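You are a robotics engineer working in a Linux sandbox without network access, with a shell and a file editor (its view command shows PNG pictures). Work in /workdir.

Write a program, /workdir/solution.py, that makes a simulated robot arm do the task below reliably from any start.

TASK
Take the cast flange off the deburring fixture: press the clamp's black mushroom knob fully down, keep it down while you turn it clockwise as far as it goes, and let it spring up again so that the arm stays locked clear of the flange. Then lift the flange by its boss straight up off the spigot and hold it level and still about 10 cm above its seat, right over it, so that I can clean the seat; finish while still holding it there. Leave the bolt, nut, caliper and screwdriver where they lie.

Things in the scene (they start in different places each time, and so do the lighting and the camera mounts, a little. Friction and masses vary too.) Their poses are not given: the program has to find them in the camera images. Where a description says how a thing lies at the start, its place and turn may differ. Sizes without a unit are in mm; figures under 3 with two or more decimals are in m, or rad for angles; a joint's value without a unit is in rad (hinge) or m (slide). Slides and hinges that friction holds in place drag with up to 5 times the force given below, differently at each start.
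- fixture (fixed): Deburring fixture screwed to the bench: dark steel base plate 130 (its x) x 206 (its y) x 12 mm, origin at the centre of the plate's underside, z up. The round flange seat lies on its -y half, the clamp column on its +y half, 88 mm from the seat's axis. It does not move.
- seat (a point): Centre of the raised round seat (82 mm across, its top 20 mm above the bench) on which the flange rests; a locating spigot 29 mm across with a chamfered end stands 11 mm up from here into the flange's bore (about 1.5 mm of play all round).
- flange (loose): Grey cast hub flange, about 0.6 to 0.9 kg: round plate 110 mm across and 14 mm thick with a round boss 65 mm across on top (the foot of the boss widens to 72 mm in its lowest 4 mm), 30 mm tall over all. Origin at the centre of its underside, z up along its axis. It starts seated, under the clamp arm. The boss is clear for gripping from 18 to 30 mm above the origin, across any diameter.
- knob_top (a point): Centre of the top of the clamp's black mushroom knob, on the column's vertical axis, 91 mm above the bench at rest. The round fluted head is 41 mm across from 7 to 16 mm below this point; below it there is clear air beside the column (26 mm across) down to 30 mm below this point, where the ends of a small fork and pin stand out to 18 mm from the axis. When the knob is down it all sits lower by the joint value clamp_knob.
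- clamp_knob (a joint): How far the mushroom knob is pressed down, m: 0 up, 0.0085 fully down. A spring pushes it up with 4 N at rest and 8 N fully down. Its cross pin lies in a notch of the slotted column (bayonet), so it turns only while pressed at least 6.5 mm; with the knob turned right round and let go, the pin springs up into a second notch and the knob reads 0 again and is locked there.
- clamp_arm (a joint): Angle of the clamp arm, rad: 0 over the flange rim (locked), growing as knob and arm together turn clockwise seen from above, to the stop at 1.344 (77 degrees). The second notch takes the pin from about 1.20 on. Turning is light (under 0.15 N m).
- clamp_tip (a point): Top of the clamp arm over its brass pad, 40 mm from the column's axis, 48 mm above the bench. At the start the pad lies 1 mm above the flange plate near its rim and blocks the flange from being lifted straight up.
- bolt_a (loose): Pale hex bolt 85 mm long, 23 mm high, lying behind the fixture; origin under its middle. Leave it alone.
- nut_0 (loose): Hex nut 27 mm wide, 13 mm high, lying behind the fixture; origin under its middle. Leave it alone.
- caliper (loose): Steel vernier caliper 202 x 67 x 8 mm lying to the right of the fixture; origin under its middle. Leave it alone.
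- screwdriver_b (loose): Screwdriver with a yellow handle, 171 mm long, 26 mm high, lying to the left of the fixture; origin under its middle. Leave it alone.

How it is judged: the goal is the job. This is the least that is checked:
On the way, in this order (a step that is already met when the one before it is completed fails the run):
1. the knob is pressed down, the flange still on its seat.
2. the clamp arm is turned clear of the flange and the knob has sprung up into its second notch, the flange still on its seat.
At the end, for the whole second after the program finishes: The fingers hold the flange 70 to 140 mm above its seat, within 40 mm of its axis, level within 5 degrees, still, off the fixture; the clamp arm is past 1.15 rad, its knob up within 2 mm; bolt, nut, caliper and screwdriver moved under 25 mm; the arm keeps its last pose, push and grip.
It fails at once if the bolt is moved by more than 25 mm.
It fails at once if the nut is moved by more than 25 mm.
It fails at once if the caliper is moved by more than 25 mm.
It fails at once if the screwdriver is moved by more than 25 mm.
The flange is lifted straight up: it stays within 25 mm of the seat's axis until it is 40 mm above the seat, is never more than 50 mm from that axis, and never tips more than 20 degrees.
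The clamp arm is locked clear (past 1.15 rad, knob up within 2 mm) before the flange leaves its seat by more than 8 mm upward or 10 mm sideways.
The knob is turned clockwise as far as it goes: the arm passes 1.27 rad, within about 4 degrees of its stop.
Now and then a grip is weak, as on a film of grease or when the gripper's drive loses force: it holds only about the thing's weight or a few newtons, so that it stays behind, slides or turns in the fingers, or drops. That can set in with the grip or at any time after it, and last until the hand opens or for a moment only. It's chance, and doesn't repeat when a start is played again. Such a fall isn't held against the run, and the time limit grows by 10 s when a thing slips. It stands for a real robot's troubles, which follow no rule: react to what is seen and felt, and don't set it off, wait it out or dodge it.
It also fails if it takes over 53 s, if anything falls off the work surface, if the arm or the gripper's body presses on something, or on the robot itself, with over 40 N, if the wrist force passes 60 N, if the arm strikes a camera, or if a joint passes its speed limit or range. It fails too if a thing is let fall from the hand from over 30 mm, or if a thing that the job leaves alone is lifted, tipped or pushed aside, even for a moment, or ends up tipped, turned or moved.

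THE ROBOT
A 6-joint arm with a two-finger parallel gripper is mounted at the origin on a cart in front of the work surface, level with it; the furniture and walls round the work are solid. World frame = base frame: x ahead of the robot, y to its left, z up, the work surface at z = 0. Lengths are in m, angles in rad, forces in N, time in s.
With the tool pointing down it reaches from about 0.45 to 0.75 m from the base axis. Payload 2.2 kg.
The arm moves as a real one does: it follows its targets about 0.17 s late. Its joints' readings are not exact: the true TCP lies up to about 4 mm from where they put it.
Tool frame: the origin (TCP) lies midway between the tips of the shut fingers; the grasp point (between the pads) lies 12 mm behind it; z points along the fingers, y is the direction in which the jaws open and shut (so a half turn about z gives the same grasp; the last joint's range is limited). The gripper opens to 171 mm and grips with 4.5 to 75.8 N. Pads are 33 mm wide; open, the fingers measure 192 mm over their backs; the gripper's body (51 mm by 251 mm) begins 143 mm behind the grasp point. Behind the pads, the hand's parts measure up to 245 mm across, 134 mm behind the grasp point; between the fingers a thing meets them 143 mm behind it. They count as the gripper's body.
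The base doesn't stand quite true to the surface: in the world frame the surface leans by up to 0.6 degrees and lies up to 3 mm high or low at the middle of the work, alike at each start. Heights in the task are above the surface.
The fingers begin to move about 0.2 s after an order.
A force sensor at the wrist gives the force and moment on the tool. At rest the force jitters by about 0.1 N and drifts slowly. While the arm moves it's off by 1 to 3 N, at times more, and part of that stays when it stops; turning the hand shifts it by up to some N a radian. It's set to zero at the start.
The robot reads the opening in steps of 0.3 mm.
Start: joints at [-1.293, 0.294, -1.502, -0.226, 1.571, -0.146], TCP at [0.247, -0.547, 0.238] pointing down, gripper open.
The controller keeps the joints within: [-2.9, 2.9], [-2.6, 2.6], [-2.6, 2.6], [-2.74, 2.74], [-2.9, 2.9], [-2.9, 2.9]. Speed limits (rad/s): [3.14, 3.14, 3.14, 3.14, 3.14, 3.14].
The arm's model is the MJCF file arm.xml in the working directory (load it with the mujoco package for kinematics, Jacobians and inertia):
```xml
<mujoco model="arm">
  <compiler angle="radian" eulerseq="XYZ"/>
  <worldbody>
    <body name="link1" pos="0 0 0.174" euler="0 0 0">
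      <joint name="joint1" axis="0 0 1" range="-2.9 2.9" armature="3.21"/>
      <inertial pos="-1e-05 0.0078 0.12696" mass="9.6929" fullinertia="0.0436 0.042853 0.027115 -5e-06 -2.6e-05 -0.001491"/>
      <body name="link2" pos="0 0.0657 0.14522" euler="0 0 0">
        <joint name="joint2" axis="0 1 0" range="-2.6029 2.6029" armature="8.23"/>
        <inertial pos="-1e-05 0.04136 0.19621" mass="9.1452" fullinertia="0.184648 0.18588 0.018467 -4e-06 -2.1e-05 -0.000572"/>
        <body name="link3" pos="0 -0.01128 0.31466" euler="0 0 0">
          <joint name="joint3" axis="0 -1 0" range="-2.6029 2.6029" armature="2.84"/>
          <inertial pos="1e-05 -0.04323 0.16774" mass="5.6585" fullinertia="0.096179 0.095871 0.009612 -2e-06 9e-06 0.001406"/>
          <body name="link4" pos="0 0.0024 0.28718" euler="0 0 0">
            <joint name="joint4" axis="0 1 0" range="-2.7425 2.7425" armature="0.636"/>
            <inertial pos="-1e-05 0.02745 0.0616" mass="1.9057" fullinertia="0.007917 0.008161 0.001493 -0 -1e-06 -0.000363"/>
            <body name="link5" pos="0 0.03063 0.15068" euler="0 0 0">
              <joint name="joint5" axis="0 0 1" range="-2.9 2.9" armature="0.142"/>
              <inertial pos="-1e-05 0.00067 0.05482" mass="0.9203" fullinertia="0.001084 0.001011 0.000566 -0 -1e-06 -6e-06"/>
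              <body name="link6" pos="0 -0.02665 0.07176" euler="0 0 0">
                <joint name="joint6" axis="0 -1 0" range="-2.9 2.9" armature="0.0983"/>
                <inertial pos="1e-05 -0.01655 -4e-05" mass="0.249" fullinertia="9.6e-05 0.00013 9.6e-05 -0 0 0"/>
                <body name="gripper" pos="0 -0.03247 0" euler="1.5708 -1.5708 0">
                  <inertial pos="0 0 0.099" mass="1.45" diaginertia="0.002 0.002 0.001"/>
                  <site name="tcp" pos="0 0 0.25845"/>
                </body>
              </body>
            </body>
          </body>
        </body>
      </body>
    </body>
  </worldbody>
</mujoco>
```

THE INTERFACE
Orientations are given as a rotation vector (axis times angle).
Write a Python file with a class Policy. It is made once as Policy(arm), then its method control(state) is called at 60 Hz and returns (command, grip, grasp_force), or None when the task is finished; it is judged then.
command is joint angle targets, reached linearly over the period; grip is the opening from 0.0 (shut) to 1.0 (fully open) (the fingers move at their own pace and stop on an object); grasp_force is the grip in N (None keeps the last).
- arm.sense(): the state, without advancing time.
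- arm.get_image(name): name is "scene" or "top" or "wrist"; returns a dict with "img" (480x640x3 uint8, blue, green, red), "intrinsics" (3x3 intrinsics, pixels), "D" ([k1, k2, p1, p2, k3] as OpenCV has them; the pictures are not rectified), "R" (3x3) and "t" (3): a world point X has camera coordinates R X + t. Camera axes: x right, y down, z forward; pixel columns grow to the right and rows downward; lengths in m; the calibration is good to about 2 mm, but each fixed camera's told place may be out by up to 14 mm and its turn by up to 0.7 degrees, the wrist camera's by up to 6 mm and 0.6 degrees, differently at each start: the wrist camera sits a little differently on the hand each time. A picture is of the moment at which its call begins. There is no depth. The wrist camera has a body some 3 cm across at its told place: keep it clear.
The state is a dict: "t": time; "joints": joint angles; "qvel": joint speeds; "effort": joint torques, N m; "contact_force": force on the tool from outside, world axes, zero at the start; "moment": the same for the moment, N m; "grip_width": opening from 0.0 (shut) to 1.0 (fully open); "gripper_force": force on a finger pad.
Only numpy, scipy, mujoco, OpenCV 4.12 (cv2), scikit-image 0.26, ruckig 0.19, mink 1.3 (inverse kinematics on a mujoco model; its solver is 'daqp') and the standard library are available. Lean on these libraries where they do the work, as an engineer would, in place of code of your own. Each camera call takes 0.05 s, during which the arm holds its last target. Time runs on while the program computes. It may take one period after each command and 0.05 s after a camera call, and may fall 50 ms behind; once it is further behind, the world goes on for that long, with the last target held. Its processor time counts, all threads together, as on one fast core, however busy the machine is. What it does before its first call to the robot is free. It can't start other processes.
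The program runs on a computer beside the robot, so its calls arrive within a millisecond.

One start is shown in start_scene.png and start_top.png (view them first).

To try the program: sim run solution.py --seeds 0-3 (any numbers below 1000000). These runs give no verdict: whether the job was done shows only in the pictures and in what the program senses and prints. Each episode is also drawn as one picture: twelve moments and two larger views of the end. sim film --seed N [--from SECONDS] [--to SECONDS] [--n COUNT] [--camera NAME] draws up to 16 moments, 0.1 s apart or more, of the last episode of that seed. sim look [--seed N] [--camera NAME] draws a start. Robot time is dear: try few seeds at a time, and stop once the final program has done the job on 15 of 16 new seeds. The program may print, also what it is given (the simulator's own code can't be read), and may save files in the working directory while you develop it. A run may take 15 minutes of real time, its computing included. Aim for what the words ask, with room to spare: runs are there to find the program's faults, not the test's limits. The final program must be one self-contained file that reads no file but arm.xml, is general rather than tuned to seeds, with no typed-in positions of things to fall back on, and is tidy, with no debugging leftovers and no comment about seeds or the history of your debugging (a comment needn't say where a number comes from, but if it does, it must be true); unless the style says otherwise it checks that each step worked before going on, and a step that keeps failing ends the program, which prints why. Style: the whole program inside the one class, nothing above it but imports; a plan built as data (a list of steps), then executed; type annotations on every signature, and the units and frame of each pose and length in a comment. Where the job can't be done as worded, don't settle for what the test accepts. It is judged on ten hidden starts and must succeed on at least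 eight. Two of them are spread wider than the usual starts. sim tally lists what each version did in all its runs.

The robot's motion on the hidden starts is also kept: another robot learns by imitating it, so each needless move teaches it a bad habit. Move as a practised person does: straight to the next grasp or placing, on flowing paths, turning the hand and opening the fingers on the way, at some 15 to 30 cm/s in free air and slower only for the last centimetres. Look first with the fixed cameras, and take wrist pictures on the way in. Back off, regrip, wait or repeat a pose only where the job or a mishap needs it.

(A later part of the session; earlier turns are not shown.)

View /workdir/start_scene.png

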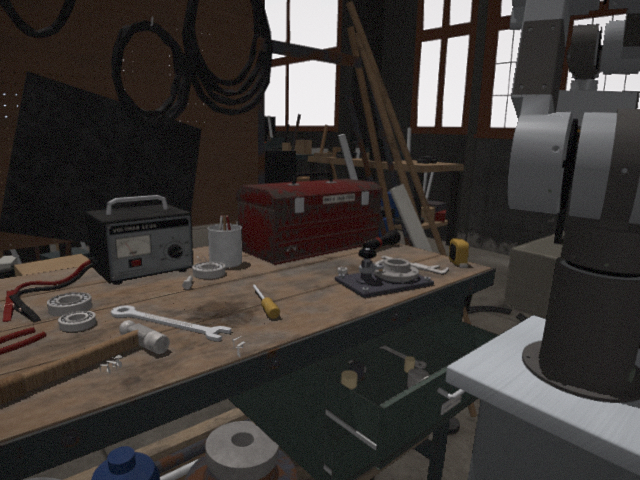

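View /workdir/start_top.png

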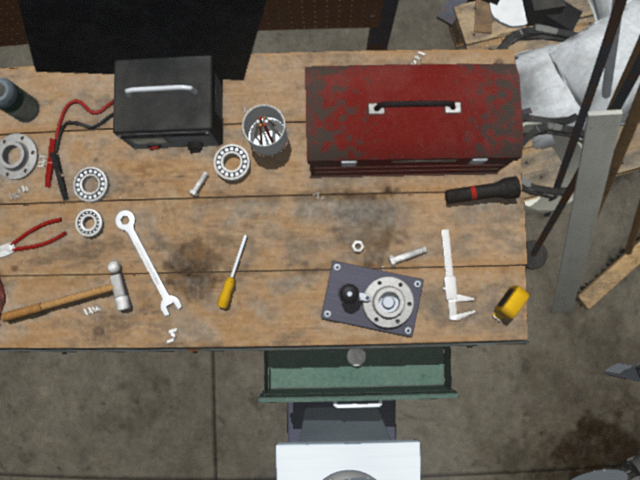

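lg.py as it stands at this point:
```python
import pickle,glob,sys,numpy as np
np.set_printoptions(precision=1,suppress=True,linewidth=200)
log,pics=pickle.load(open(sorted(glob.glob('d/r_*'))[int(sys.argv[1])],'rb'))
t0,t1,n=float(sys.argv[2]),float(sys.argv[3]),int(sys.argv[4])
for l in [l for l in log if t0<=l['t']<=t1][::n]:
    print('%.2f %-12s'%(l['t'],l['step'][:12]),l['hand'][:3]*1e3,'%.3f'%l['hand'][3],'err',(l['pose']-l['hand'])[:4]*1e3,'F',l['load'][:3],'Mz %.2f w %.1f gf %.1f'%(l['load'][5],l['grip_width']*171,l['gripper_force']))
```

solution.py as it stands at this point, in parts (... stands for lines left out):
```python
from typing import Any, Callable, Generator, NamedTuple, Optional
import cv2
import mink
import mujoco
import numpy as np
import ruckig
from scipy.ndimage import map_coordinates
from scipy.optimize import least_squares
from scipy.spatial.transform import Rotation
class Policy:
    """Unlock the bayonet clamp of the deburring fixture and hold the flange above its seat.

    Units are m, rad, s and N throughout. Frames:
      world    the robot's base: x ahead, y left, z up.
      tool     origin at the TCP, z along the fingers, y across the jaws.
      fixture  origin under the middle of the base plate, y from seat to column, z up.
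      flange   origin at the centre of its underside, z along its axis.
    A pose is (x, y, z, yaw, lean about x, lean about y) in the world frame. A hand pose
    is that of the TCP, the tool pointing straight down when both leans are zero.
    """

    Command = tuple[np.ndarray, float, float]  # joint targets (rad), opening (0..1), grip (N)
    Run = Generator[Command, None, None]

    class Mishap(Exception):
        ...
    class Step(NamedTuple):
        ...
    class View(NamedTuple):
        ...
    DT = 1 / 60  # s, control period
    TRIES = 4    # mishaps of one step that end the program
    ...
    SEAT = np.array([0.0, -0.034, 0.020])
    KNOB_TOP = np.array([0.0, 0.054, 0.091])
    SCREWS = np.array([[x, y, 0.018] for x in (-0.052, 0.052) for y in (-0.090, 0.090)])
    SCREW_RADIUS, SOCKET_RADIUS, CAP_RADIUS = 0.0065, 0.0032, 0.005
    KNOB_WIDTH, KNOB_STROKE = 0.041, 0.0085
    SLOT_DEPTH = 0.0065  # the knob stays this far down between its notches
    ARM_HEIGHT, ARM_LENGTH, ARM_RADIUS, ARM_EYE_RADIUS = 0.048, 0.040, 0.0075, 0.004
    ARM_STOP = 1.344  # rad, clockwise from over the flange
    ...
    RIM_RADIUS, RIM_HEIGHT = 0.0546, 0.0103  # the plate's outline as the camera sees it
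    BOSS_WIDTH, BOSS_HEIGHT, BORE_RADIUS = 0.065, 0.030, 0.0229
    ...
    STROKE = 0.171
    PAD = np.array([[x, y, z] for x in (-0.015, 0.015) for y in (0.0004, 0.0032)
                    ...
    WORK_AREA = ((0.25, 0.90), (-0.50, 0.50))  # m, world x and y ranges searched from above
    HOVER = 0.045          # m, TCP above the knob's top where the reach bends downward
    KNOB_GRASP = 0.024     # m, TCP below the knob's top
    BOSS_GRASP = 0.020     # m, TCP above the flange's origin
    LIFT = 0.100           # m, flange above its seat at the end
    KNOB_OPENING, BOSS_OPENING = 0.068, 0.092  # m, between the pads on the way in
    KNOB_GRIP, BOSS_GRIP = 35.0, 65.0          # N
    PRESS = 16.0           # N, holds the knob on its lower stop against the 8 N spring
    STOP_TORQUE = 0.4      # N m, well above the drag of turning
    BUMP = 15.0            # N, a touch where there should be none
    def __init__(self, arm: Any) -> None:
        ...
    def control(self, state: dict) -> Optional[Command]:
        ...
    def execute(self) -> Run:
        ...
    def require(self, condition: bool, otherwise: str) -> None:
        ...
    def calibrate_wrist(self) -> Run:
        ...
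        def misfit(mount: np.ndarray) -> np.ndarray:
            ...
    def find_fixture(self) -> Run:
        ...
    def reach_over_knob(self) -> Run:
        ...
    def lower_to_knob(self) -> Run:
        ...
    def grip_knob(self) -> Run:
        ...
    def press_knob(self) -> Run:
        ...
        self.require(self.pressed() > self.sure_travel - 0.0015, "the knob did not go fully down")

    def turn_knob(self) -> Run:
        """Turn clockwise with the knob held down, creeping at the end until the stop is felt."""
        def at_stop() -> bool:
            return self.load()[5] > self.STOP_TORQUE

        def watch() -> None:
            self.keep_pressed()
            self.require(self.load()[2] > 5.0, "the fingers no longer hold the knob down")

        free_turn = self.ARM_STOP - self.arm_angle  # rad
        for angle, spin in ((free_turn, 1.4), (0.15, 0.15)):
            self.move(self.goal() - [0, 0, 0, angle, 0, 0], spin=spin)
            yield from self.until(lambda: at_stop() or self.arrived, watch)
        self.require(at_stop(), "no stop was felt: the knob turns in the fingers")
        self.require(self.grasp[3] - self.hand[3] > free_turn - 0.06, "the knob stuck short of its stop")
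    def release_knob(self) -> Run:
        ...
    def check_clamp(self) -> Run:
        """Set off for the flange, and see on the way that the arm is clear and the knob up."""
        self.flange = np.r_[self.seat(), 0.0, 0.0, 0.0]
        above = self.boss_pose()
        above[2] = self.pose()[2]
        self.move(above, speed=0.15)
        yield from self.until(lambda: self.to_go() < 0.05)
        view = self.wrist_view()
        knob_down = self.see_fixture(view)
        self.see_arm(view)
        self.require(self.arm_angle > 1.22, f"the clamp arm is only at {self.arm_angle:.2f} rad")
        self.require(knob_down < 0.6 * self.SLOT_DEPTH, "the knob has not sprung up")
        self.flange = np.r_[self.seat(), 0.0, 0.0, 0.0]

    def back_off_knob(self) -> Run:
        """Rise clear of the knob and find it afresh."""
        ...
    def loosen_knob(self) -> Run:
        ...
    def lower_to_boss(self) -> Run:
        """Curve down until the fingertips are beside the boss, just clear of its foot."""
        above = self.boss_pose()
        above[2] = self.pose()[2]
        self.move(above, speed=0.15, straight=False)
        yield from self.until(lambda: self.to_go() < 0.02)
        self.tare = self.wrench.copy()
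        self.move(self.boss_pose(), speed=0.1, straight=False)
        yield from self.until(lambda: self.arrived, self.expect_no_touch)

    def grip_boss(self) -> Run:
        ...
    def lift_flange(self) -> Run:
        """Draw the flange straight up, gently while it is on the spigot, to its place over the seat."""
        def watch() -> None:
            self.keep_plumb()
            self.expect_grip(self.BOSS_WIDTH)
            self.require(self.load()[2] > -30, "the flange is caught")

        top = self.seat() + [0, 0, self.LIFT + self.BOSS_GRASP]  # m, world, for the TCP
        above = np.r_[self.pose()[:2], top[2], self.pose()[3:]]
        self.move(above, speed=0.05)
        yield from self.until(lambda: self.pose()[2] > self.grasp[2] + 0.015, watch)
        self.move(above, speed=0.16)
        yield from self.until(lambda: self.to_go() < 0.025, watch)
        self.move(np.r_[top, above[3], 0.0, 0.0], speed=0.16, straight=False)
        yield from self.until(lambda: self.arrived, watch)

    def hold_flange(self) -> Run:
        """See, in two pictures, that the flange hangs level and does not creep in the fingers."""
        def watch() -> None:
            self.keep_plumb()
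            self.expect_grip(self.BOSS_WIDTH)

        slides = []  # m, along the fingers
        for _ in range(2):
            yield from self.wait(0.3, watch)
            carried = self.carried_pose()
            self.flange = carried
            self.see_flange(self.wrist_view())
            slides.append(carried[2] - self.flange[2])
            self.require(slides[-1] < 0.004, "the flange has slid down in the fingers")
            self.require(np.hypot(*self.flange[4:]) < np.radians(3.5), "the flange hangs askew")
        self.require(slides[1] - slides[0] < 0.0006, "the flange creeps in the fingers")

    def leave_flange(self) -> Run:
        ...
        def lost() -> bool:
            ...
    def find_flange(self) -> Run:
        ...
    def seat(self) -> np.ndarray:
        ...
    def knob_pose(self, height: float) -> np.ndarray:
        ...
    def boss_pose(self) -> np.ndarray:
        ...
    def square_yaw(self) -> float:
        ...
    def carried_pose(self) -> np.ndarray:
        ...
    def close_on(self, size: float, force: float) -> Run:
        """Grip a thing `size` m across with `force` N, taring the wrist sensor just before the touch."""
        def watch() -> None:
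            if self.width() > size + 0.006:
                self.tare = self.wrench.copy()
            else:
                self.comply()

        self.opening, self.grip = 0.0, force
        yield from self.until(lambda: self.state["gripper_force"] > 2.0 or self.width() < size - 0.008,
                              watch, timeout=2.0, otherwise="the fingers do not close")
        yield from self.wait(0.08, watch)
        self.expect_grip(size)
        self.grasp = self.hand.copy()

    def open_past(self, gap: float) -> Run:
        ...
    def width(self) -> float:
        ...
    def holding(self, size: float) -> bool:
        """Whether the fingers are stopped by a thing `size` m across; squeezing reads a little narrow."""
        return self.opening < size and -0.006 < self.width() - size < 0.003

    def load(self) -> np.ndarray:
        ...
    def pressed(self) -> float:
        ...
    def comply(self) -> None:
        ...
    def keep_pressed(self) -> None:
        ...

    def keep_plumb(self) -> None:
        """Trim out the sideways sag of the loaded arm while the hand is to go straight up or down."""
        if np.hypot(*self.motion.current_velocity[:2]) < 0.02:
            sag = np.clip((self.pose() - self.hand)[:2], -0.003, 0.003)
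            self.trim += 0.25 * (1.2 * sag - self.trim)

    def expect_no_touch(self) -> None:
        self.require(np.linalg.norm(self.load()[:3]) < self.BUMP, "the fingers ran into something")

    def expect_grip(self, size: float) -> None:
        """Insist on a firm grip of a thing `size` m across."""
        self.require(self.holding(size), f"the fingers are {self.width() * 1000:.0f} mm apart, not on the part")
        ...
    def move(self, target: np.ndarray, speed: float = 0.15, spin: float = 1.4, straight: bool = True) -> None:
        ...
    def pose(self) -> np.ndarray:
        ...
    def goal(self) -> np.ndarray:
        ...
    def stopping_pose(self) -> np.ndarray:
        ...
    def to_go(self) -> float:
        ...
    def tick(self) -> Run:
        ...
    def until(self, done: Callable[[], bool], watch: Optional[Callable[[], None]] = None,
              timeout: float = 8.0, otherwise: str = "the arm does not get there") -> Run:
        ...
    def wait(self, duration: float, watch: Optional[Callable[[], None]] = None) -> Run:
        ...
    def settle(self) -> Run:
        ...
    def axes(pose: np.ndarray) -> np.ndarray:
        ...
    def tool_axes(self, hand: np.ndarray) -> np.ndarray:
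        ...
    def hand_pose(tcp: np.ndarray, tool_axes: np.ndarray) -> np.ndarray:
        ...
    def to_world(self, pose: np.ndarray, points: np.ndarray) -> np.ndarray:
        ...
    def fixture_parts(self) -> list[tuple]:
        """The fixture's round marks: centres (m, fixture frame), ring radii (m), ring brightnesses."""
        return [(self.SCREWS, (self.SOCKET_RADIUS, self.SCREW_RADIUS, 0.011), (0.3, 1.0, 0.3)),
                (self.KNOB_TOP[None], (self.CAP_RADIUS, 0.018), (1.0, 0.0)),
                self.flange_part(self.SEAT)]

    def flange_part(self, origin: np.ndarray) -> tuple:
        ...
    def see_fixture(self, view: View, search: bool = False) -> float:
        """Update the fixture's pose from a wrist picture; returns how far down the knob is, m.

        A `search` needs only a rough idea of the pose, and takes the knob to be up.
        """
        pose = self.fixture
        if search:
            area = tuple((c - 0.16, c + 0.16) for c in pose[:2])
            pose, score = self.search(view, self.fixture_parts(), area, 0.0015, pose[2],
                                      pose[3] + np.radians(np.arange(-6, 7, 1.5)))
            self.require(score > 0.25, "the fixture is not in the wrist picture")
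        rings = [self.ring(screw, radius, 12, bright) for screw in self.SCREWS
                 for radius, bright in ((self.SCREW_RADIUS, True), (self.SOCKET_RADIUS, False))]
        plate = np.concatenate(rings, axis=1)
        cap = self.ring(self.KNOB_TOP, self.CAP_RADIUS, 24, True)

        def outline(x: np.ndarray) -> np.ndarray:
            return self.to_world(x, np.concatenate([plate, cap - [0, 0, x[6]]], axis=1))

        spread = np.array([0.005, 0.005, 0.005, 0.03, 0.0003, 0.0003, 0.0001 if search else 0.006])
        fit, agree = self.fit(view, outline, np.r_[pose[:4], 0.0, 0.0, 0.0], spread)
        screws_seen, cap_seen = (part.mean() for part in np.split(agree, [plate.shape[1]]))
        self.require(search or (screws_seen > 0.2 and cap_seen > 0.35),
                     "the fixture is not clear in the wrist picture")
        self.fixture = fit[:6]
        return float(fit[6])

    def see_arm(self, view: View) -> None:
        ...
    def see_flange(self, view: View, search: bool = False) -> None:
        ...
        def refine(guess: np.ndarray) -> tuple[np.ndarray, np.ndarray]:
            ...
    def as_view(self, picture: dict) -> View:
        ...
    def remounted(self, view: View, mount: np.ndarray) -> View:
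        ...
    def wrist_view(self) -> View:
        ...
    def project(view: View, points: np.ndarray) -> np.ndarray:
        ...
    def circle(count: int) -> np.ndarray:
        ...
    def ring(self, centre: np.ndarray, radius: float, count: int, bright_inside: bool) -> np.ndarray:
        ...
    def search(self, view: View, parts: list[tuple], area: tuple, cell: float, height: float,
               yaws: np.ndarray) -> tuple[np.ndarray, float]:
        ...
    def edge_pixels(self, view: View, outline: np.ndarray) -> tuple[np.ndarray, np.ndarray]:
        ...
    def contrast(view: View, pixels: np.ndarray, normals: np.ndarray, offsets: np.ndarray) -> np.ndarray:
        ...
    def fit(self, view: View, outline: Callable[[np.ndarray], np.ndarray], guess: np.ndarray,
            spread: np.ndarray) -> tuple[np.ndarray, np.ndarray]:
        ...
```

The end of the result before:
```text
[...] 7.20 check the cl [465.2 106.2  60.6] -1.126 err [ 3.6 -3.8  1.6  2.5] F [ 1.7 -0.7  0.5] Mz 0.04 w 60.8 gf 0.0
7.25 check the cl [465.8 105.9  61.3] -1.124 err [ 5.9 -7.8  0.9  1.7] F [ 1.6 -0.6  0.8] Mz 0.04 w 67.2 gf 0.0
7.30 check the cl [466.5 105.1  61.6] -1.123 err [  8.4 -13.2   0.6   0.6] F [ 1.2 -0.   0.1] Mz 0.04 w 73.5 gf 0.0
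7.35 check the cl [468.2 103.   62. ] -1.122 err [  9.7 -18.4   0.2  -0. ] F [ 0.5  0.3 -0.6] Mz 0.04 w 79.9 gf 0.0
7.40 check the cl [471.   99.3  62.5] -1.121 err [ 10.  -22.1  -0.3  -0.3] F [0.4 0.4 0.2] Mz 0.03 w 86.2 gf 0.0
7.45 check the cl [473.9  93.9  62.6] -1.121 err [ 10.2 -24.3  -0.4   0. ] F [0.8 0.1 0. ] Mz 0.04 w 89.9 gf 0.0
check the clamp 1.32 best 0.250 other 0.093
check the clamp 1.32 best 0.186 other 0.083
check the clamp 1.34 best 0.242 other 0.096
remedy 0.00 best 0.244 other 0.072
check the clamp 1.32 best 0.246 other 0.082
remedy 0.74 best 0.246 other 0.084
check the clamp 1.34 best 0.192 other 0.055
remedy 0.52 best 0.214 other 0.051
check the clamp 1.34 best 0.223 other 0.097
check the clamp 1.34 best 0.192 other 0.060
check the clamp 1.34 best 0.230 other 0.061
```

```bash
cd /workdir; python - <<'E'
s=open('solution.py').read()
def rep(a,b,n=1):
    global s
    assert s.count(a)==n,(a,s.count(a))
    s=s.replace(a,b)
rep("0.25 * (1.2 * sag - self.trim)","0.03 * (1.5 * sag - self.trim)")
rep("-0.006 < self.width() - size < 0.003","-0.008 < self.width() - size < 0.003")
rep("self.width() < size - 0.008,","self.width() < size - 0.01,")
rep("0.6 * self.SLOT_DEPTH","0.75 * self.SLOT_DEPTH")
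rep("self.to_go() < 0.05)\n        view","self.to_go() < 0.056)\n        view")
rep("self.SCREWS","self.SCREWS",s.count("self.SCREWS"))
rep("""        self.flange = np.r_[self.seat(), 0.0, 0.0, 0.0]
        above = self.boss_pose()
        above[2] = self.pose()[2]
        self.move(above, speed=0.15)
""","""        self.move(np.r_[self.seat()[:2], self.goal()[2], self.square_yaw(), 0.0, 0.0], speed=0.16)
""")
rep("""        above[2] = self.pose()[2]
        self.move(above, speed=0.15, straight=False)""","""        above[2] = self.pose()[2]
        self.move(above, speed=0.16, straight=False)""")
rep("""        def watch() -> None:
            self.keep_plumb()
            self.expect_grip(self.BOSS_WIDTH)
            self.require(self.load()[2] > -30, "the flange is caught")

""","")
rep("""        def watch() -> None:
            self.keep_plumb()
            self.expect_grip(self.BOSS_WIDTH)

""","")
rep("+ 0.015, watch)","+ 0.015, self.carry)")
rep("< 0.025, watch)","< 0.025, self.carry)")
rep("lambda: self.arrived, watch)\n\n    def hold","lambda: self.arrived, self.carry)\n\n    def hold")
rep("self.wait(0.3, watch)","self.wait(0.3, self.carry)")
rep('''    def expect_no_touch''','''    def carry(self) -> None:
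        """Keep the flange plumb, and make sure it is in the hand and free."""
        self.keep_plumb()
        self.expect_grip(self.BOSS_WIDTH)
        self.require(self.load()[2] > -30, "the flange is caught")

    def expect_no_touch''')
rep("""    A pose is (x, y, z""","""    Lengths written in the steps are in m along the world's axes.
    A pose is (x, y, z""")
open('solution.py','w').write(s)
E
cat solution.py dbg_tail.py > dbg.py; sim run dbg.py --seeds 139; python lg.py -1 1.9 3.7 5;  python lg.py -1 0 99 4 | grep -E "lift|hold"; sed -n 1,470p solution.py
```

```text
seed 139: ran (11.47 s)
  peaks (forces smoothed over 0.04 s; joint_speed as a share of its limit): {'wrist_N': 23.75, 'joint_speed': 0.45}
  printed:
     2.12 fix [ 483.7  -35.2   -2.6 -515.8    0.    -0. ] down 0.0 agree 0.76 0.62
     2.88 fix [ 482.2  -34.1   -3.9 -516.     0.     0. ] down 1.1 agree 0.64 1.00
     7.00 fix [ 482.2  -34.3   -4.2 -517.3    0.1    0.1] down 1.0 agree 0.58 1.00
     arm 1.34
     8.28 flange-guess [-0.2 -1.3  1.9  0.   4.1  3.8] over seat [-0.2 -1.3  1.9] lean deg [0.2 0.2] agree 0.73
     9.80 flange-guess [-0.1 -0.   0.1  0.   1.1  1.7] over seat [-1.8 -0.7 99.6] lean deg [0.4 0.6] agree 0.64
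     10.12 flange-guess [-0.   0.1 -0.  -0.   3.1  1. ] over seat [ -0.6  -1.3 100.9] lean deg [0.5 0.4] agree 0.63
    Done: the clamp is locked clear and the flange is held above its seat.
    [('check the wrist camera', 0.0), ('find the fixture', 0.07), ('reach over the knob', 0.13), ('lower round the knob', 2.47), ('grip the knob', 3.4), ('press the knob', 3.95), ('turn the knob', 4.55), ('let the knob up', 6.22), ('check the clamp', 6.67), ('lower round the boss', 7.0), ('grip the boss', 7.73), ('lift the flange', 8.28), ('hold the flange', 9.5)]
    mount [ 2.5 -4.6  3.2 -2.2 -7.6 -4.8]
seed 139 drawn, picture: /workdir/pics/film_16_139.png
1 run
1.90 reach over t [ 426.1 -180.3  169.9] -0.881 err [ 23.1  47.3 -10.4  34.1] F [-0.6 -0.1  1.3] Mz 0.02 w 171.1 gf 0.0
1.98 reach over t [ 436.9 -158.7  166. ] -0.865 err [ 23.1  47.2 -10.3  34.1] F [-0.9 -0.   0.5] Mz 0.02 w 171.1 gf 0.0
2.07 reach over t [ 447.4 -136.8  161.8] -0.850 err [ 23.4  47.1 -10.   34.1] F [-0.5  1.3  0.8] Mz 0.02 w 171.1 gf 0.0
2.20 reach over t [ 463.9 -102.1  155. ] -0.823 err [17.6 34.  -6.9 22.9] F [-0.5  0.3  0.4] Mz 0.03 w 171.1 gf 0.0
2.28 reach over t [471.1 -86.7 151.8] -0.813 err [18.3 40.3 -6.4 22.6] F [-1.2 -1.1 -0.4] Mz 0.03 w 171.1 gf 0.0
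2.37 reach over t [479.5 -69.1 149.4] -0.803 err [15.  43.8 -6.8 22.7] F [-0.9 -0.1 -0. ] Mz 0.03 w 171.1 gf 0.0
2.45 reach over t [486.8 -49.2 146.7] -0.792 err [12.7 41.3 -6.7 22.4] F [-0.3 -2.   0.3] Mz 0.02 w 165.1 gf 0.0
2.53 lower round  [492.4 -29.2 143.8] -0.781 err [12.4 33.1 -7.3 24.9] F [-2.6 -0.1 -0.9] Mz 0.03 w 155.4 gf 0.0
2.62 lower round  [497.8 -12.1 141.2] -0.768 err [ 11.6  22.4 -12.3  25.1] F [-1.6  0.8 -0.5] Mz 0.03 w 144.7 gf 0.0
2.70 lower round  [503.7   0.2 137.8] -0.755 err [  6.6  11.5 -20.1  12.4] F [-1.1  1.4  0.1] Mz 0.03 w 134.3 gf 0.0
2.78 lower round  [508.1   7.4 130.9] -0.746 err [  2.2   4.3 -24.9   3.9] F [-0.9  0.7  0.5] Mz 0.03 w 123.6 gf 0.0
2.87 lower round  [510.2  10.4 121.1] -0.743 err [  0.1   1.3 -26.8   0.6] F [ 0.4  0.3 -0.2] Mz 0.03 w 113.3 gf 0.0
3.00 lower round  [509.5  11.9 102.8] -0.742 err [  0.2   0.4 -19.3  -0.7] F [-0.6 -0.4 -0.2] Mz -0.01 w 96.2 gf 0.0
3.08 lower round  [510.2  12.2  95.2] -0.742 err [ -1.3   0.7 -18.8  -0.7] F [-1.5 -0.4  0.4] Mz 0.00 w 85.5 gf 0.0
3.17 lower round  [510.2  12.6  87.2] -0.742 err [ -1.3   0.3 -16.   -0.6] F [-1.5  0.2  0.2] Mz -0.01 w 75.2 gf 0.0
3.25 lower round  [508.9  13.1  79.4] -0.742 err [ -0.1  -0.2 -13.7  -0.7] F [-1.6  0.  -0.6] Mz -0.01 w 69.2 gf 0.0
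3.33 lower round  [509.3  13.2  73.7] -0.742 err [ -0.4  -0.3 -10.5  -0.6] F [-1.6 -0.  -0.2] Mz -0.01 w 68.2 gf 0.0
3.42 grip the kno [509.1  13.   68.4] -0.742 err [-0.3 -0.2 -5.3 -0.4] F [0. 0. 0.] Mz 0.00 w 68.2 gf 0.0
3.50 grip the kno [508.4  13.2  64.8] -0.742 err [ 0.4 -0.3 -1.7 -0.4] F [0. 0. 0.] Mz 0.00 w 68.2 gf 0.0
3.58 grip the kno [508.9  13.1  64.1] -0.742 err [-0.1 -0.2 -1.  -0.4] F [0. 0. 0.] Mz 0.00 w 67.8 gf 0.0
3.67 grip the kno [509.4  13.   64.2] -0.742 err [-0.6 -0.1 -1.1 -0.4] F [0. 0. 0.] Mz 0.00 w 63.8 gf 0.0
8.37 lift the fla [465.8 -64.   36.3] -2.088 err [-0.4  0.2 -0.4 -0. ] F [-2.2  0.9  3.9] Mz -0.01 w 61.8 gf 64.0
8.43 lift the fla [465.9 -64.   36.3] -2.088 err [-0.5  0.2  1.4 -0. ] F [-2.3  0.7  4.8] Mz -0.01 w 61.8 gf 64.0
8.50 lift the fla [465.9 -64.   36.3] -2.088 err [-0.4  0.2  4.7  0. ] F [-1.3  0.5  3.7] Mz -0.01 w 61.8 gf 63.8
8.57 lift the fla [464.9 -63.8  36.4] -2.088 err [ 0.5 -0.   7.9  0.2] F [ 1.1 -0.5 -1.2] Mz 0.01 w 61.8 gf 63.6
8.63 lift the fla [463.4 -63.7  37.6] -2.088 err [ 2.  -0.1 10.1  0.4] F [ 4.3 -2.6 -7.9] Mz 0.01 w 61.8 gf 63.3
8.70 lift the fla [463.1 -63.7  40.5] -2.088 err [ 2.3 -0.1 10.5  0.2] F [ 3.1 -3.1 -7.8] Mz 0.00 w 61.8 gf 63.4
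8.77 lift the fla [463.4 -63.1  43.8] -2.088 err [ 2.  -0.7 10.7  0.1] F [ 1.1 -1.4 -7.5] Mz -0.01 w 61.8 gf 63.3
8.83 lift the fla [463.5 -62.8  47. ] -2.088 err [ 2.  -1.1 12.8 -0.1] F [-0.  0. -8.] Mz -0.01 w 61.8 gf 63.3
8.90 lift the fla [464.1 -63.1  50.8] -2.088 err [ 1.3 -0.7 17.5 -0. ] F [ 0.4  0.7 -8. ] Mz -0.01 w 61.8 gf 63.3
8.97 lift the fla [464.5 -63.2  55.6] -2.088 err [ 0.9 -0.6 23.2 -0. ] F [ 1.  -0.4 -7.9] Mz -0.01 w 61.8 gf 63.3
9.03 lift the fla [464.1 -63.1  61.8] -2.088 err [ 1.3 -0.7 27.7 -0. ] F [-0.1 -0.7 -8.4] Mz -0.00 w 61.8 gf 63.3
9.10 lift the fla [464.1 -63.   70.4] -2.088 err [ 1.3 -0.8 29.8 -0.1] F [-0.2  0.2 -7.9] Mz -0.01 w 61.8 gf 63.3
9.17 lift the fla [464.9 -63.3  80.7] -2.088 err [ 0.6 -0.5 30.1 -0.1] F [ 0.   0.2 -7.2] Mz -0.00 w 61.8 gf 63.3
9.23 lift the fla [465.5 -63.5  91.5] -2.088 err [-0.  -0.3 29.7 -0.1] F [ 1.2  0.5 -6.7] Mz -0.00 w 61.8 gf 63.3
9.30 lift the fla [465.6 -63.5 102.1] -2.088 err [-0.1 -0.3 27.3 -0.1] F [ 1.3 -0.4 -7. ] Mz -0.01 w 61.8 gf 63.3
9.37 lift the fla [465.6 -63.5 112.5] -2.088 err [-0.2 -0.3 21.7 -0.2] F [-0.2 -0.1 -7.1] Mz -0.00 w 61.8 gf 63.3
9.43 lift the fla [466.1 -63.6 122. ] -2.088 err [-0.7 -0.2 13.7 -0.3] F [-0.4  0.3 -6.2] Mz -0.00 w 61.8 gf 63.3
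9.50 hold the fla [466.5 -63.8 129.3] -2.088 err [-1.1 -0.   6.5 -0.4] F [ 0.8  0.2 -5.6] Mz -0.00 w 61.8 gf 63.3
9.57 hold the fla [466.4 -63.7 133.2] -2.088 err [-1.  -0.1  2.6 -0.5] F [ 0.6  0.3 -5.1] Mz -0.00 w 61.8 gf 63.3
9.63 hold the fla [465.6 -63.5 134.2] -2.087 err [-0.2 -0.3  1.6 -0.6] F [ 0.1  0.  -5.7] Mz -0.00 w 61.8 gf 63.3
9.70 hold the fla [464.6 -63.3 133.9] -2.088 err [ 0.8 -0.5  1.9 -0.5] F [-0.1  0.2 -7.1] Mz -0.00 w 61.8 gf 63.3
9.77 hold the fla [464.2 -63.4 133.8] -2.088 err [ 1.2 -0.4  2.  -0.4] F [-0.3  0.4 -7.6] Mz 0.00 w 61.8 gf 63.3
9.88 hold the fla [465.  -63.8 134.6] -2.088 err [ 0.5 -0.   1.2 -0.2] F [ 0.2  0.1 -7.3] Mz -0.00 w 61.8 gf 63.3
9.95 hold the fla [465.3 -64.  135. ] -2.088 err [ 0.1  0.2  0.8 -0.1] F [ 0.3 -0.3 -6.9] Mz -0.01 w 61.8 gf 63.3
10.02 hold the fla [465.4 -64.1 135.2] -2.088 err [-0.   0.3  0.6 -0.1] F [ 0.1 -0.4 -7. ] Mz -0.01 w 61.8 gf 63.3
10.08 hold the fla [465.5 -64.1 135.3] -2.088 err [-0.1  0.3  0.5 -0.1] F [ 0.3 -0.4 -7.1] Mz -0.01 w 61.8 gf 63.3
from typing import Any, Callable, Generator, NamedTuple, Optional

import cv2
import mink
import mujoco
import numpy as np
import ruckig
from scipy.ndimage import map_coordinates
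from scipy.optimize import least_squares
from scipy.spatial.transform import Rotation


class Policy:
    """Unlock the bayonet clamp of the deburring fixture and hold the flange above its seat.

    Units are m, rad, s and N throughout. Frames:
      world    the robot's base: x ahead, y left, z up.
      tool     origin at the TCP, z along the fingers, y across the jaws.
      fixture  origin under the middle of the base plate, y from seat to column, z up.
      flange   origin at the centre of its underside, z along its axis.
    Lengths written in the steps are in m along the world's axes.
    A pose is (x, y, z, yaw, lean about x, lean about y) in the world frame. A hand pose
    is that of the TCP, the tool pointing straight down when both leans are zero.
    """

    Command = tuple[np.ndarray, float, float]  # joint targets (rad), opening (0..1), grip (N)
    Run = Generator[Command, None, None]

    class Mishap(Exception):
        """A step did not work; the message says why."""

    class Step(NamedTuple):
        name: str
        action: Callable
        remedy: Optional[Callable] = None  # run after a mishap
        resume: Optional[str] = None       # the step to go on from then, if not this one

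    class View(NamedTuple):
        shade: np.ndarray  # log brightness, so that contrasts are alike in light and shadow
        K: np.ndarray      # intrinsics, px
        D: np.ndarray      # distortion (k1, k2, p1, p2, k3)
        R: np.ndarray      # camera point = R @ world point + t
        t: np.ndarray      # m

    DT = 1 / 60  # s, control period
    TRIES = 4    # mishaps of one step that end the program

    # Fixture: points in the fixture frame and sizes, m.
    SEAT = np.array([0.0, -0.034, 0.020])
    KNOB_TOP = np.array([0.0, 0.054, 0.091])
    SCREWS = np.array([[x, y, 0.018] for x in (-0.052, 0.052) for y in (-0.090, 0.090)])
    SCREW_RADIUS, SOCKET_RADIUS, CAP_RADIUS = 0.0065, 0.0032, 0.005
    KNOB_WIDTH, KNOB_STROKE = 0.041, 0.0085
    SLOT_DEPTH = 0.0065  # the knob stays this far down between its notches
    ARM_HEIGHT, ARM_LENGTH, ARM_RADIUS, ARM_EYE_RADIUS = 0.048, 0.040, 0.0075, 0.004
    ARM_STOP = 1.344  # rad, clockwise from over the flange

    # Flange: sizes and heights in the flange frame, m.
    RIM_RADIUS, RIM_HEIGHT = 0.0546, 0.0103  # the plate's outline as the camera sees it
    BOSS_WIDTH, BOSS_HEIGHT, BORE_RADIUS = 0.065, 0.030, 0.0229

    # Gripper, m: its stroke, and the corners of a pad in the tool frame with the jaws shut.
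    STROKE = 0.171
    PAD = np.array([[x, y, z] for x in (-0.015, 0.015) for y in (0.0004, 0.0032)
                    for z in (-0.0805, 0.0)])

    # The job.
    WORK_AREA = ((0.25, 0.90), (-0.50, 0.50))  # m, world x and y ranges searched from above
    HOVER = 0.045          # m, TCP above the knob's top where the reach bends downward
    KNOB_GRASP = 0.024     # m, TCP below the knob's top
    BOSS_GRASP = 0.020     # m, TCP above the flange's origin
    LIFT = 0.100           # m, flange above its seat at the end
    KNOB_OPENING, BOSS_OPENING = 0.068, 0.092  # m, between the pads on the way in
    KNOB_GRIP, BOSS_GRIP = 35.0, 65.0          # N
    PRESS = 16.0           # N, holds the knob on its lower stop against the 8 N spring
    STOP_TORQUE = 0.4      # N m, well above the drag of turning
    BUMP = 15.0            # N, a touch where there should be none

    def __init__(self, arm: Any) -> None:
        self.arm = arm
        model = mujoco.MjModel.from_xml_path("arm.xml")
        self.commanded = mink.Configuration(model)
        self.measured = mink.Configuration(model)
        self.tcp_task = mink.FrameTask("tcp", "site", position_cost=1.0, orientation_cost=1.0)
        self.joint_limits = [mink.ConfigurationLimit(model)]
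        self.planner = ruckig.Ruckig(6, self.DT)
        self.motion = ruckig.InputParameter(6)  # hand poses, world
        self.sample = ruckig.OutputParameter(6)
        self.arrived = True
        self.give = np.zeros(3)  # m, world: how far the hand has yielded to contact
        self.trim = np.zeros(2)  # m, world x and y: added to the command against the arm's sag
        self.opening, self.grip = self.STROKE, self.KNOB_GRIP  # m, N

        self.state: dict = {}
        self.hand = np.zeros(6)    # measured hand pose, world
        self.wrench = np.zeros(6)  # smoothed force (N) and moment (N m), world axes
        self.tare = np.zeros(6)    # the same when the hand was last free

        self.mount = np.zeros(6)    # wrist camera's error: shift (m) and turn (rad), own frame
        self.fixture = np.zeros(6)  # pose, world
        self.flange = np.zeros(6)   # pose, world
        self.arm_angle = 0.0        # rad, the clamp arm as last seen
        self.sure_travel = self.KNOB_STROKE  # m, how far the knob is certain to go down
        self.grasp = np.zeros(6)    # hand pose at the latest grip, world
        self.held = np.zeros(6)     # the flange's pose at that grip, world

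        step = self.Step
        knob, boss = "lower round the knob", "lower round the boss"
        self.plan = [
            step("check the wrist camera", self.calibrate_wrist),
            step("find the fixture", self.find_fixture),
            step("reach over the knob", self.reach_over_knob),
            step(knob, self.lower_to_knob, self.back_off_knob),
            step("grip the knob", self.grip_knob, self.loosen_knob, knob),
            step("press the knob", self.press_knob, self.loosen_knob, knob),
            step("turn the knob", self.turn_knob, self.loosen_knob, knob),
            step("let the knob up", self.release_knob, self.loosen_knob, knob),
            step("check the clamp", self.check_clamp, self.loosen_knob, knob),
            step(boss, self.lower_to_boss, self.leave_flange),
            step("grip the boss", self.grip_boss, self.leave_flange, boss),
            step("lift the flange", self.lift_flange, self.leave_flange, boss),
            step("hold the flange", self.hold_flange, self.leave_flange, boss),
        ]
        self.run = self.execute()

    # ------------------------------------------------------------------ running the plan

    def control(self, state: dict) -> Optional[Command]:
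        """Take in the robot's state and carry the plan one period on."""
        self.state = state
        self.measured.update(state["joints"])
        tcp = self.measured.get_transform_frame_to_world("tcp", "site")
        self.hand = self.hand_pose(tcp.translation(), tcp.rotation().as_matrix())
        self.wrench += 0.4 * (np.r_[state["contact_force"], state["moment"]] - self.wrench)
        return next(self.run, None)

    def execute(self) -> Run:
        """Work through the plan, mending mishaps, until it is done or a step keeps failing."""
        self.commanded.update(self.state["joints"])
        self.motion.current_position = self.hand
        self.move(self.hand)
        names = [step.name for step in self.plan]
        mishaps = dict.fromkeys(names, 0)
        index, mending = 0, False
        while index < len(self.plan):
            step = self.plan[index]
            try:
                if mending:
                    yield from (step.remedy or self.settle)()
                    index, mending = names.index(step.resume or step.name), False
                else:
                    yield from step.action()
                    index += 1
            except self.Mishap as mishap:
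                mishaps[step.name] += 1
                mending = True
                print(f"{self.state['t']:.1f} s, {step.name}: {mishap}")
                if mishaps[step.name] >= self.TRIES:
                    print(f"Giving up: '{step.name}' failed {self.TRIES} times.")
                    return
        print("Done: the clamp is locked clear and the flange is held above its seat.")

    def require(self, condition: bool, otherwise: str) -> None:
        if not condition:
            raise self.Mishap(otherwise)

    # ------------------------------------------------------------------ steps: looking

    def calibrate_wrist(self) -> Run:
        """Find how the wrist camera really sits on the hand from the outlines of the red pads."""
< truncated lines 233-244 >
...ts = []  # px, how far each pad's outline reaches in each direction
        for corners in pads:
            middle = self.project(told, corners).mean(0)
            blob = min(blobs, key=lambda b: np.linalg.norm(b.mean(0) - middle))
            extents.append((blob @ directions).max(0) + 0.5)
        spread = np.repeat([0.004, 0.006], 3)  # m and rad, likely size of the error

        def misfit(mount: np.ndarray) -> np.ndarray:
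            view = self.remounted(told, mount)
            reach = [(self.project(view, corners) @ directions).max(0) for corners in pads]
            return np.r_[np.ravel(reach) - np.ravel(extents), mount / spread]

        fit = least_squares(misfit, np.zeros(6), x_scale=spread, loss="soft_l1", ftol=1e-3)
        self.require(np.median(np.abs(fit.fun)) < 1.5, "the finger pads do not look as they should")
        self.mount = fit.x
        yield from self.tick()

    def find_fixture(self) -> Run:
        """Place the fixture roughly from the overhead camera."""
        view = self.as_view(self.arm.get_image("top"))
        self.fixture, score = self.search(view, self.fixture_parts(), self.WORK_AREA, 0.002, 0.0,
                                          np.radians(np.arange(-180, 180, 3)))
        self.require(score > 0.35, "nothing in the top picture looks like the fixture")
        yield from self.tick()

    # ------------------------------------------------------------------ steps: the clamp

    def reach_over_knob(self) -> Run:
        """Swing over the knob, correcting the aim from a wrist picture before slowing down."""
        self.move(self.knob_pose(self.HOVER), speed=0.26)
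        yield from self.until(lambda: self.to_go() < 0.095)
        self.see_fixture(self.wrist_view(), search=True)
        self.opening = self.KNOB_OPENING
        self.move(self.knob_pose(self.HOVER), speed=0.26)
        yield from self.until(lambda: self.to_go() < 0.025)

    def lower_to_knob(self) -> Run:
        """Come down with the fingers either side of the knob's head, looking once more."""
        self.move(self.knob_pose(-self.KNOB_GRASP), speed=0.14, straight=False)
        yield from self.until(lambda: self.to_go() < 0.03)
        self.see_fixture(self.wrist_view())
        self.tare = self.wrench.copy()
        self.move(self.knob_pose(-self.KNOB_GRASP), speed=0.1, straight=False)
        yield from self.until(lambda: self.arrived, self.expect_no_touch)

    def grip_knob(self) -> Run:
        yield from self.close_on(self.KNOB_WIDTH, self.KNOB_GRIP)

    def press_knob(self) -> Run:
        """Push the knob as far as it is certain to go, then feel for its lower stop."""
        self.move(self.goal() - [0, 0, self.sure_travel, 0, 0, 0], speed=0.035)
        yield from self.until(lambda: self.arrived, self.comply)
        feeling = 1.5 + (self.KNOB_STROKE - self.sure_travel) / 0.002  # s
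        yield from self.until(lambda: self.load()[2] > self.PRESS - 3, self.keep_pressed,
                              timeout=feeling, otherwise="the knob's lower stop was not felt")
        self.require(self.pressed() > self.sure_travel - 0.0015, "the knob did not go fully down")

    def turn_knob(self) -> Run:
        """Turn clockwise with the knob held down, creeping at the end until the stop is felt."""
        def at_stop() -> bool:
            return self.load()[5] > self.STOP_TORQUE

        def watch() -> None:
            self.keep_pressed()
            self.require(self.load()[2] > 5.0, "the fingers no longer hold the knob down")

        free_turn = self.ARM_STOP - self.arm_angle  # rad
        for angle, spin in ((free_turn, 1.4), (0.15, 0.15)):
            self.move(self.goal() - [0, 0, 0, angle, 0, 0], spin=spin)
            yield from self.until(lambda: at_stop() or self.arrived, watch)
        self.require(at_stop(), "no stop was felt: the knob turns in the fingers")
        self.require(self.grasp[3] - self.hand[3] > free_turn - 0.06, "the knob stuck short of its stop")

    def release_knob(self) -> Run:
        """Ease off the twist, start to rise with the spring and let go."""
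        target = self.pose() + [0, 0, self.KNOB_STROKE, 0, 0, 0]
        target[3] = self.hand[3]
        self.move(target, speed=0.025, straight=False)
        yield from self.until(lambda: self.to_go() < self.KNOB_STROKE - 0.002, self.comply)
        yield from self.open_past(self.KNOB_WIDTH + 0.004)

    def check_clamp(self) -> Run:
        """Set off for the flange, and see on the way that the arm is clear and the knob up."""
        self.move(np.r_[self.seat()[:2], self.goal()[2], self.square_yaw(), 0.0, 0.0], speed=0.16)
        yield from self.until(lambda: self.to_go() < 0.056)
        view = self.wrist_view()
        knob_down = self.see_fixture(view)
        self.see_arm(view)
        self.require(self.arm_angle > 1.22, f"the clamp arm is only at {self.arm_angle:.2f} rad")
        self.require(knob_down < 0.75 * self.SLOT_DEPTH, "the knob has not sprung up")
        self.flange = np.r_[self.seat(), 0.0, 0.0, 0.0]

    def back_off_knob(self) -> Run:
        """Rise clear of the knob and find it afresh."""
        self.move(np.r_[self.hand[:2], self.knob_pose(self.HOVER)[2], self.pose()[3:]], straight=False)
        yield from self.settle()
        self.see_fixture(self.wrist_view(), search=True)
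        self.move(self.knob_pose(self.HOVER))
        yield from self.until(lambda: self.to_go() < 0.005)

    def loosen_knob(self) -> Run:
        """Let go of the knob and, with the fingers open beside it, see how far its arm has come."""
        self.sure_travel = self.KNOB_STROKE - self.SLOT_DEPTH  # it may be left between its notches
        rest = self.knob_pose(-self.KNOB_GRASP)
        rest[3] = self.stopping_pose()[3]
        self.move(np.r_[self.hand[:3], rest[3:]], straight=False)
        yield from self.open_past(self.KNOB_WIDTH + 0.01)
        self.move(rest, straight=False)
        yield from self.open_past(self.BOSS_OPENING - 0.003)
        yield from self.settle()
        view = self.wrist_view()
        self.see_fixture(view)
        self.see_arm(view)

    # ------------------------------------------------------------------ steps: the flange

    def lower_to_boss(self) -> Run:
        """Curve down until the fingertips are beside the boss, just clear of its foot."""
        above = self.boss_pose()
        above[2] = self.pose()[2]
        self.move(above, speed=0.16, straight=False)
        yield from self.until(lambda: self.to_go() < 0.02)
        self.tare = self.wrench.copy()
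        self.move(self.boss_pose(), speed=0.1, straight=False)
        yield from self.until(lambda: self.arrived, self.expect_no_touch)

    def grip_boss(self) -> Run:
        """Grip the boss and note how the flange sits in the hand."""
        yield from self.close_on(self.BOSS_WIDTH, self.BOSS_GRIP)
        self.see_flange(self.wrist_view())
        self.held = self.flange.copy()

    def lift_flange(self) -> Run:
        """Draw the flange straight up, gently while it is on the spigot, to its place over the seat."""
        top = self.seat() + [0, 0, self.LIFT + self.BOSS_GRASP]  # m, world, for the TCP
        above = np.r_[self.pose()[:2], top[2], self.pose()[3:]]
        self.move(above, speed=0.05)
        yield from self.until(lambda: self.pose()[2] > self.grasp[2] + 0.015, self.carry)
        self.move(above, speed=0.16)
        yield from self.until(lambda: self.to_go() < 0.025, self.carry)
        self.move(np.r_[top, above[3], 0.0, 0.0], speed=0.16, straight=False)
        yield from self.until(lambda: self.arrived, self.carry)

    def hold_flange(self) -> Run:
        """See, in two pictures, that the flange hangs level and does not creep in the fingers."""
        slides = []  # m, along the fingers
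        for _ in range(2):
            yield from self.wait(0.3, self.carry)
            carried = self.carried_pose()
            self.flange = carried
            self.see_flange(self.wrist_view())
            slides.append(carried[2] - self.flange[2])
            self.require(slides[-1] < 0.004, "the flange has slid down in the fingers")
            self.require(np.hypot(*self.flange[4:]) < np.radians(3.5), "the flange hangs askew")
        self.require(slides[1] - slides[0] < 0.0006, "the flange creeps in the fingers")

    def leave_flange(self) -> Run:
        """Set the flange down if it is still in the hand, open, and find where it lies."""
        def lost() -> bool:
            return not self.holding(self.BOSS_WIDTH)

        if not lost():
            clear = self.grasp[2] + 0.022  # m, world z of the TCP with the flange just off the spigot
            self.move(np.r_[self.grasp[:2], min(clear, self.pose()[2]), self.grasp[3:]], straight=False)
            yield from self.until(lambda: self.to_go() < 0.003 or lost(), self.keep_plumb)
        if not lost():
            self.move(self.grasp, speed=0.015, straight=False)
            yield from self.until(lambda: self.arrived or self.load()[2] > 3 or lost(), self.keep_plumb)
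        rest = self.hand.copy()
        if lost():
            rest[2] = max(self.stopping_pose()[2], self.seat()[2] + self.BOSS_HEIGHT + 0.02)
        self.trim = np.zeros(2)
        self.move(rest, straight=False)
        yield from self.open_past(self.BOSS_OPENING - 0.003)
        yield from self.find_flange()

    def find_flange(self) -> Run:
        """Look until the flange is seen at rest, moving over it if it has gone astray."""
        self.flange = np.r_[self.seat(), 0.0, 0.0, 0.0]
        for _ in range(6):
            yield from self.settle()
            yield from self.wait(0.2)
            before = self.flange
            self.see_flange(self.wrist_view(), search=True)
            if np.linalg.norm((self.flange - self.hand)[:2]) > 0.015:
                high = max(self.pose()[2], self.knob_pose(0.02)[2])  # m, world z, clear of the knob
                self.move(np.r_[self.pose()[:2], high, self.pose()[3], 0.0, 0.0])
                yield from self.until(lambda: self.to_go() < 0.005)
                self.move(np.r_[self.flange[:2], high, self.pose()[3], 0.0, 0.0], straight=False)
            elif np.linalg.norm((self.flange - before)[:3]) < 0.003:
                return
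        raise self.Mishap("the flange does not come to rest")

    # ------------------------------------------------------------------ grasps

    def seat(self) -> np.ndarray:
        """Centre of the seat, m, world."""
        return self.to_world(self.fixture, self.SEAT)

    def knob_pose(self, height: float) -> np.ndarray:
        """Hand pose (world) `height` m over the knob's top, set to end its turn square to the flange."""
        top = self.to_world(self.fixture, self.KNOB_TOP)
        yaw = self.square_yaw() + self.ARM_STOP - self.arm_angle
        return np.r_[top + [0, 0, height], yaw, 0.0, 0.0]

    def boss_pose(self) -> np.ndarray:
        """Hand pose (world) for gripping the boss; the hand leans only with a flange that lies askew."""
        lean = self.flange[4:] if np.hypot(*self.flange[4:]) > np.radians(3) else np.zeros(2)
        return np.r_[self.to_world(self.flange, np.array([0, 0, self.BOSS_GRASP])), self.square_yaw(), lean]

    def square_yaw(self) -> float:
        """Hand yaw (rad, world) with the jaws across the fixture, in easy range of the last joint."""
        easy = np.arctan2(self.fixture[1], self.fixture[0]) - 1.0
        return easy + (self.fixture[3] - easy) % np.pi - np.pi / 2

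    def carried_pose(self) -> np.ndarray:
        """Where the flange is (pose, world) if it has not moved in the hand since the grip."""
        turn = self.tool_axes(self.hand) @ self.tool_axes(self.grasp).T
        lean = self.held[4:] + self.hand[4:] - self.grasp[4:]
        return np.r_[self.hand[:3] + turn @ (self.held[:3] - self.grasp[:3]), 0.0, lean]

    def close_on(self, size: float, force: float) -> Run:
        """Grip a thing `size` m across with `force` N, taring the wrist sensor just before the touch."""
        def watch() -> None:
            if self.width() > size + 0.006:
                self.tare = self.wrench.copy()
            else:
                self.comply()

        self.opening, self.grip = 0.0, force
        yield from self.until(lambda: self.state["gripper_force"] > 2.0 or self.width() < size - 0.01,
                              watch, timeout=2.0, otherwise="the fingers do not close")
        yield from self.wait(0.08, watch)
        self.expect_grip(size)
        self.grasp = self.hand.copy()

    def open_past(self, gap: float) -> Run:
        """Open the fingers wide enough for the boss, going on once the pads are `gap` m apart."""
        self.opening = self.BOSS_OPENING
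        yield from self.until(lambda: self.width() > gap, timeout=2.0, otherwise="the fingers do not open")

    # ------------------------------------------------------------------ feeling

    def width(self) -> float:
        """Gap between the pads, m."""
        return self.state["grip_width"] * self.STROKE

    def holding(self, size: float) -> bool:
        """Whether the fingers are stopped by a thing `size` m across; squeezing reads a little narrow."""
        return self.opening < size and -0.008 < self.width() - size < 0.003

    def load(self) -> np.ndarray:
        """Force (N) and moment (N m) of contact on the tool, world axes."""
        return self.wrench - self.tare

    def pressed(self) -> float:
        """How far the hand has gone down since the grip, m."""
        return self.grasp[2] - self.hand[2]

    def comply(self) -> None:
        """Yield sideways to forces beyond what the sensor's bias could explain."""
        force = self.load()[:2]
        excess = force - np.clip(force, -6.0, 6.0)
        self.give[:2] += np.clip(0.0003 * excess, -0.01, 0.01) * self.DT

    def keep_pressed(self) -> None:
        """Hold the pressing force on the knob."""
        self.comply()
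        self.give[2] += np.clip(0.0003 * (self.load()[2] - self.PRESS), -0.005, 0.01) * self.DT
        self.expect_grip(self.KNOB_WIDTH)
        self.require(self.pressed() < self.KNOB_STROKE + 0.003, "the fingers slide down the knob")

    def keep_plumb(self) -> None:
        """Trim out the sideways sag of the loaded arm while the hand is to go straight up or down."""
        if np.hypot(*self.motion.current_velocity[:2]) < 0.02:
            sag = np.clip((self.pose() - self.hand)[:2], -0.003, 0.003)
            self.trim += 0.03 * (1.5 * sag - self.trim)

    def carry(self) -> None:
        """Keep the flange plumb, and make sure it is in the hand and free."""
        self.keep_plumb()
        self.expect_grip(self.BOSS_WIDTH)
        self.require(self.load()[2] > -30, "the flange is caught")

    def expect_no_touch(self) -> None:
        self.require(np.linalg.norm(self.load()[:3]) < self.BUMP, "the fingers ran into something")

    def expect_grip(self, size: float) -> None:
        """Insist on a firm grip of a thing `size` m across."""
```

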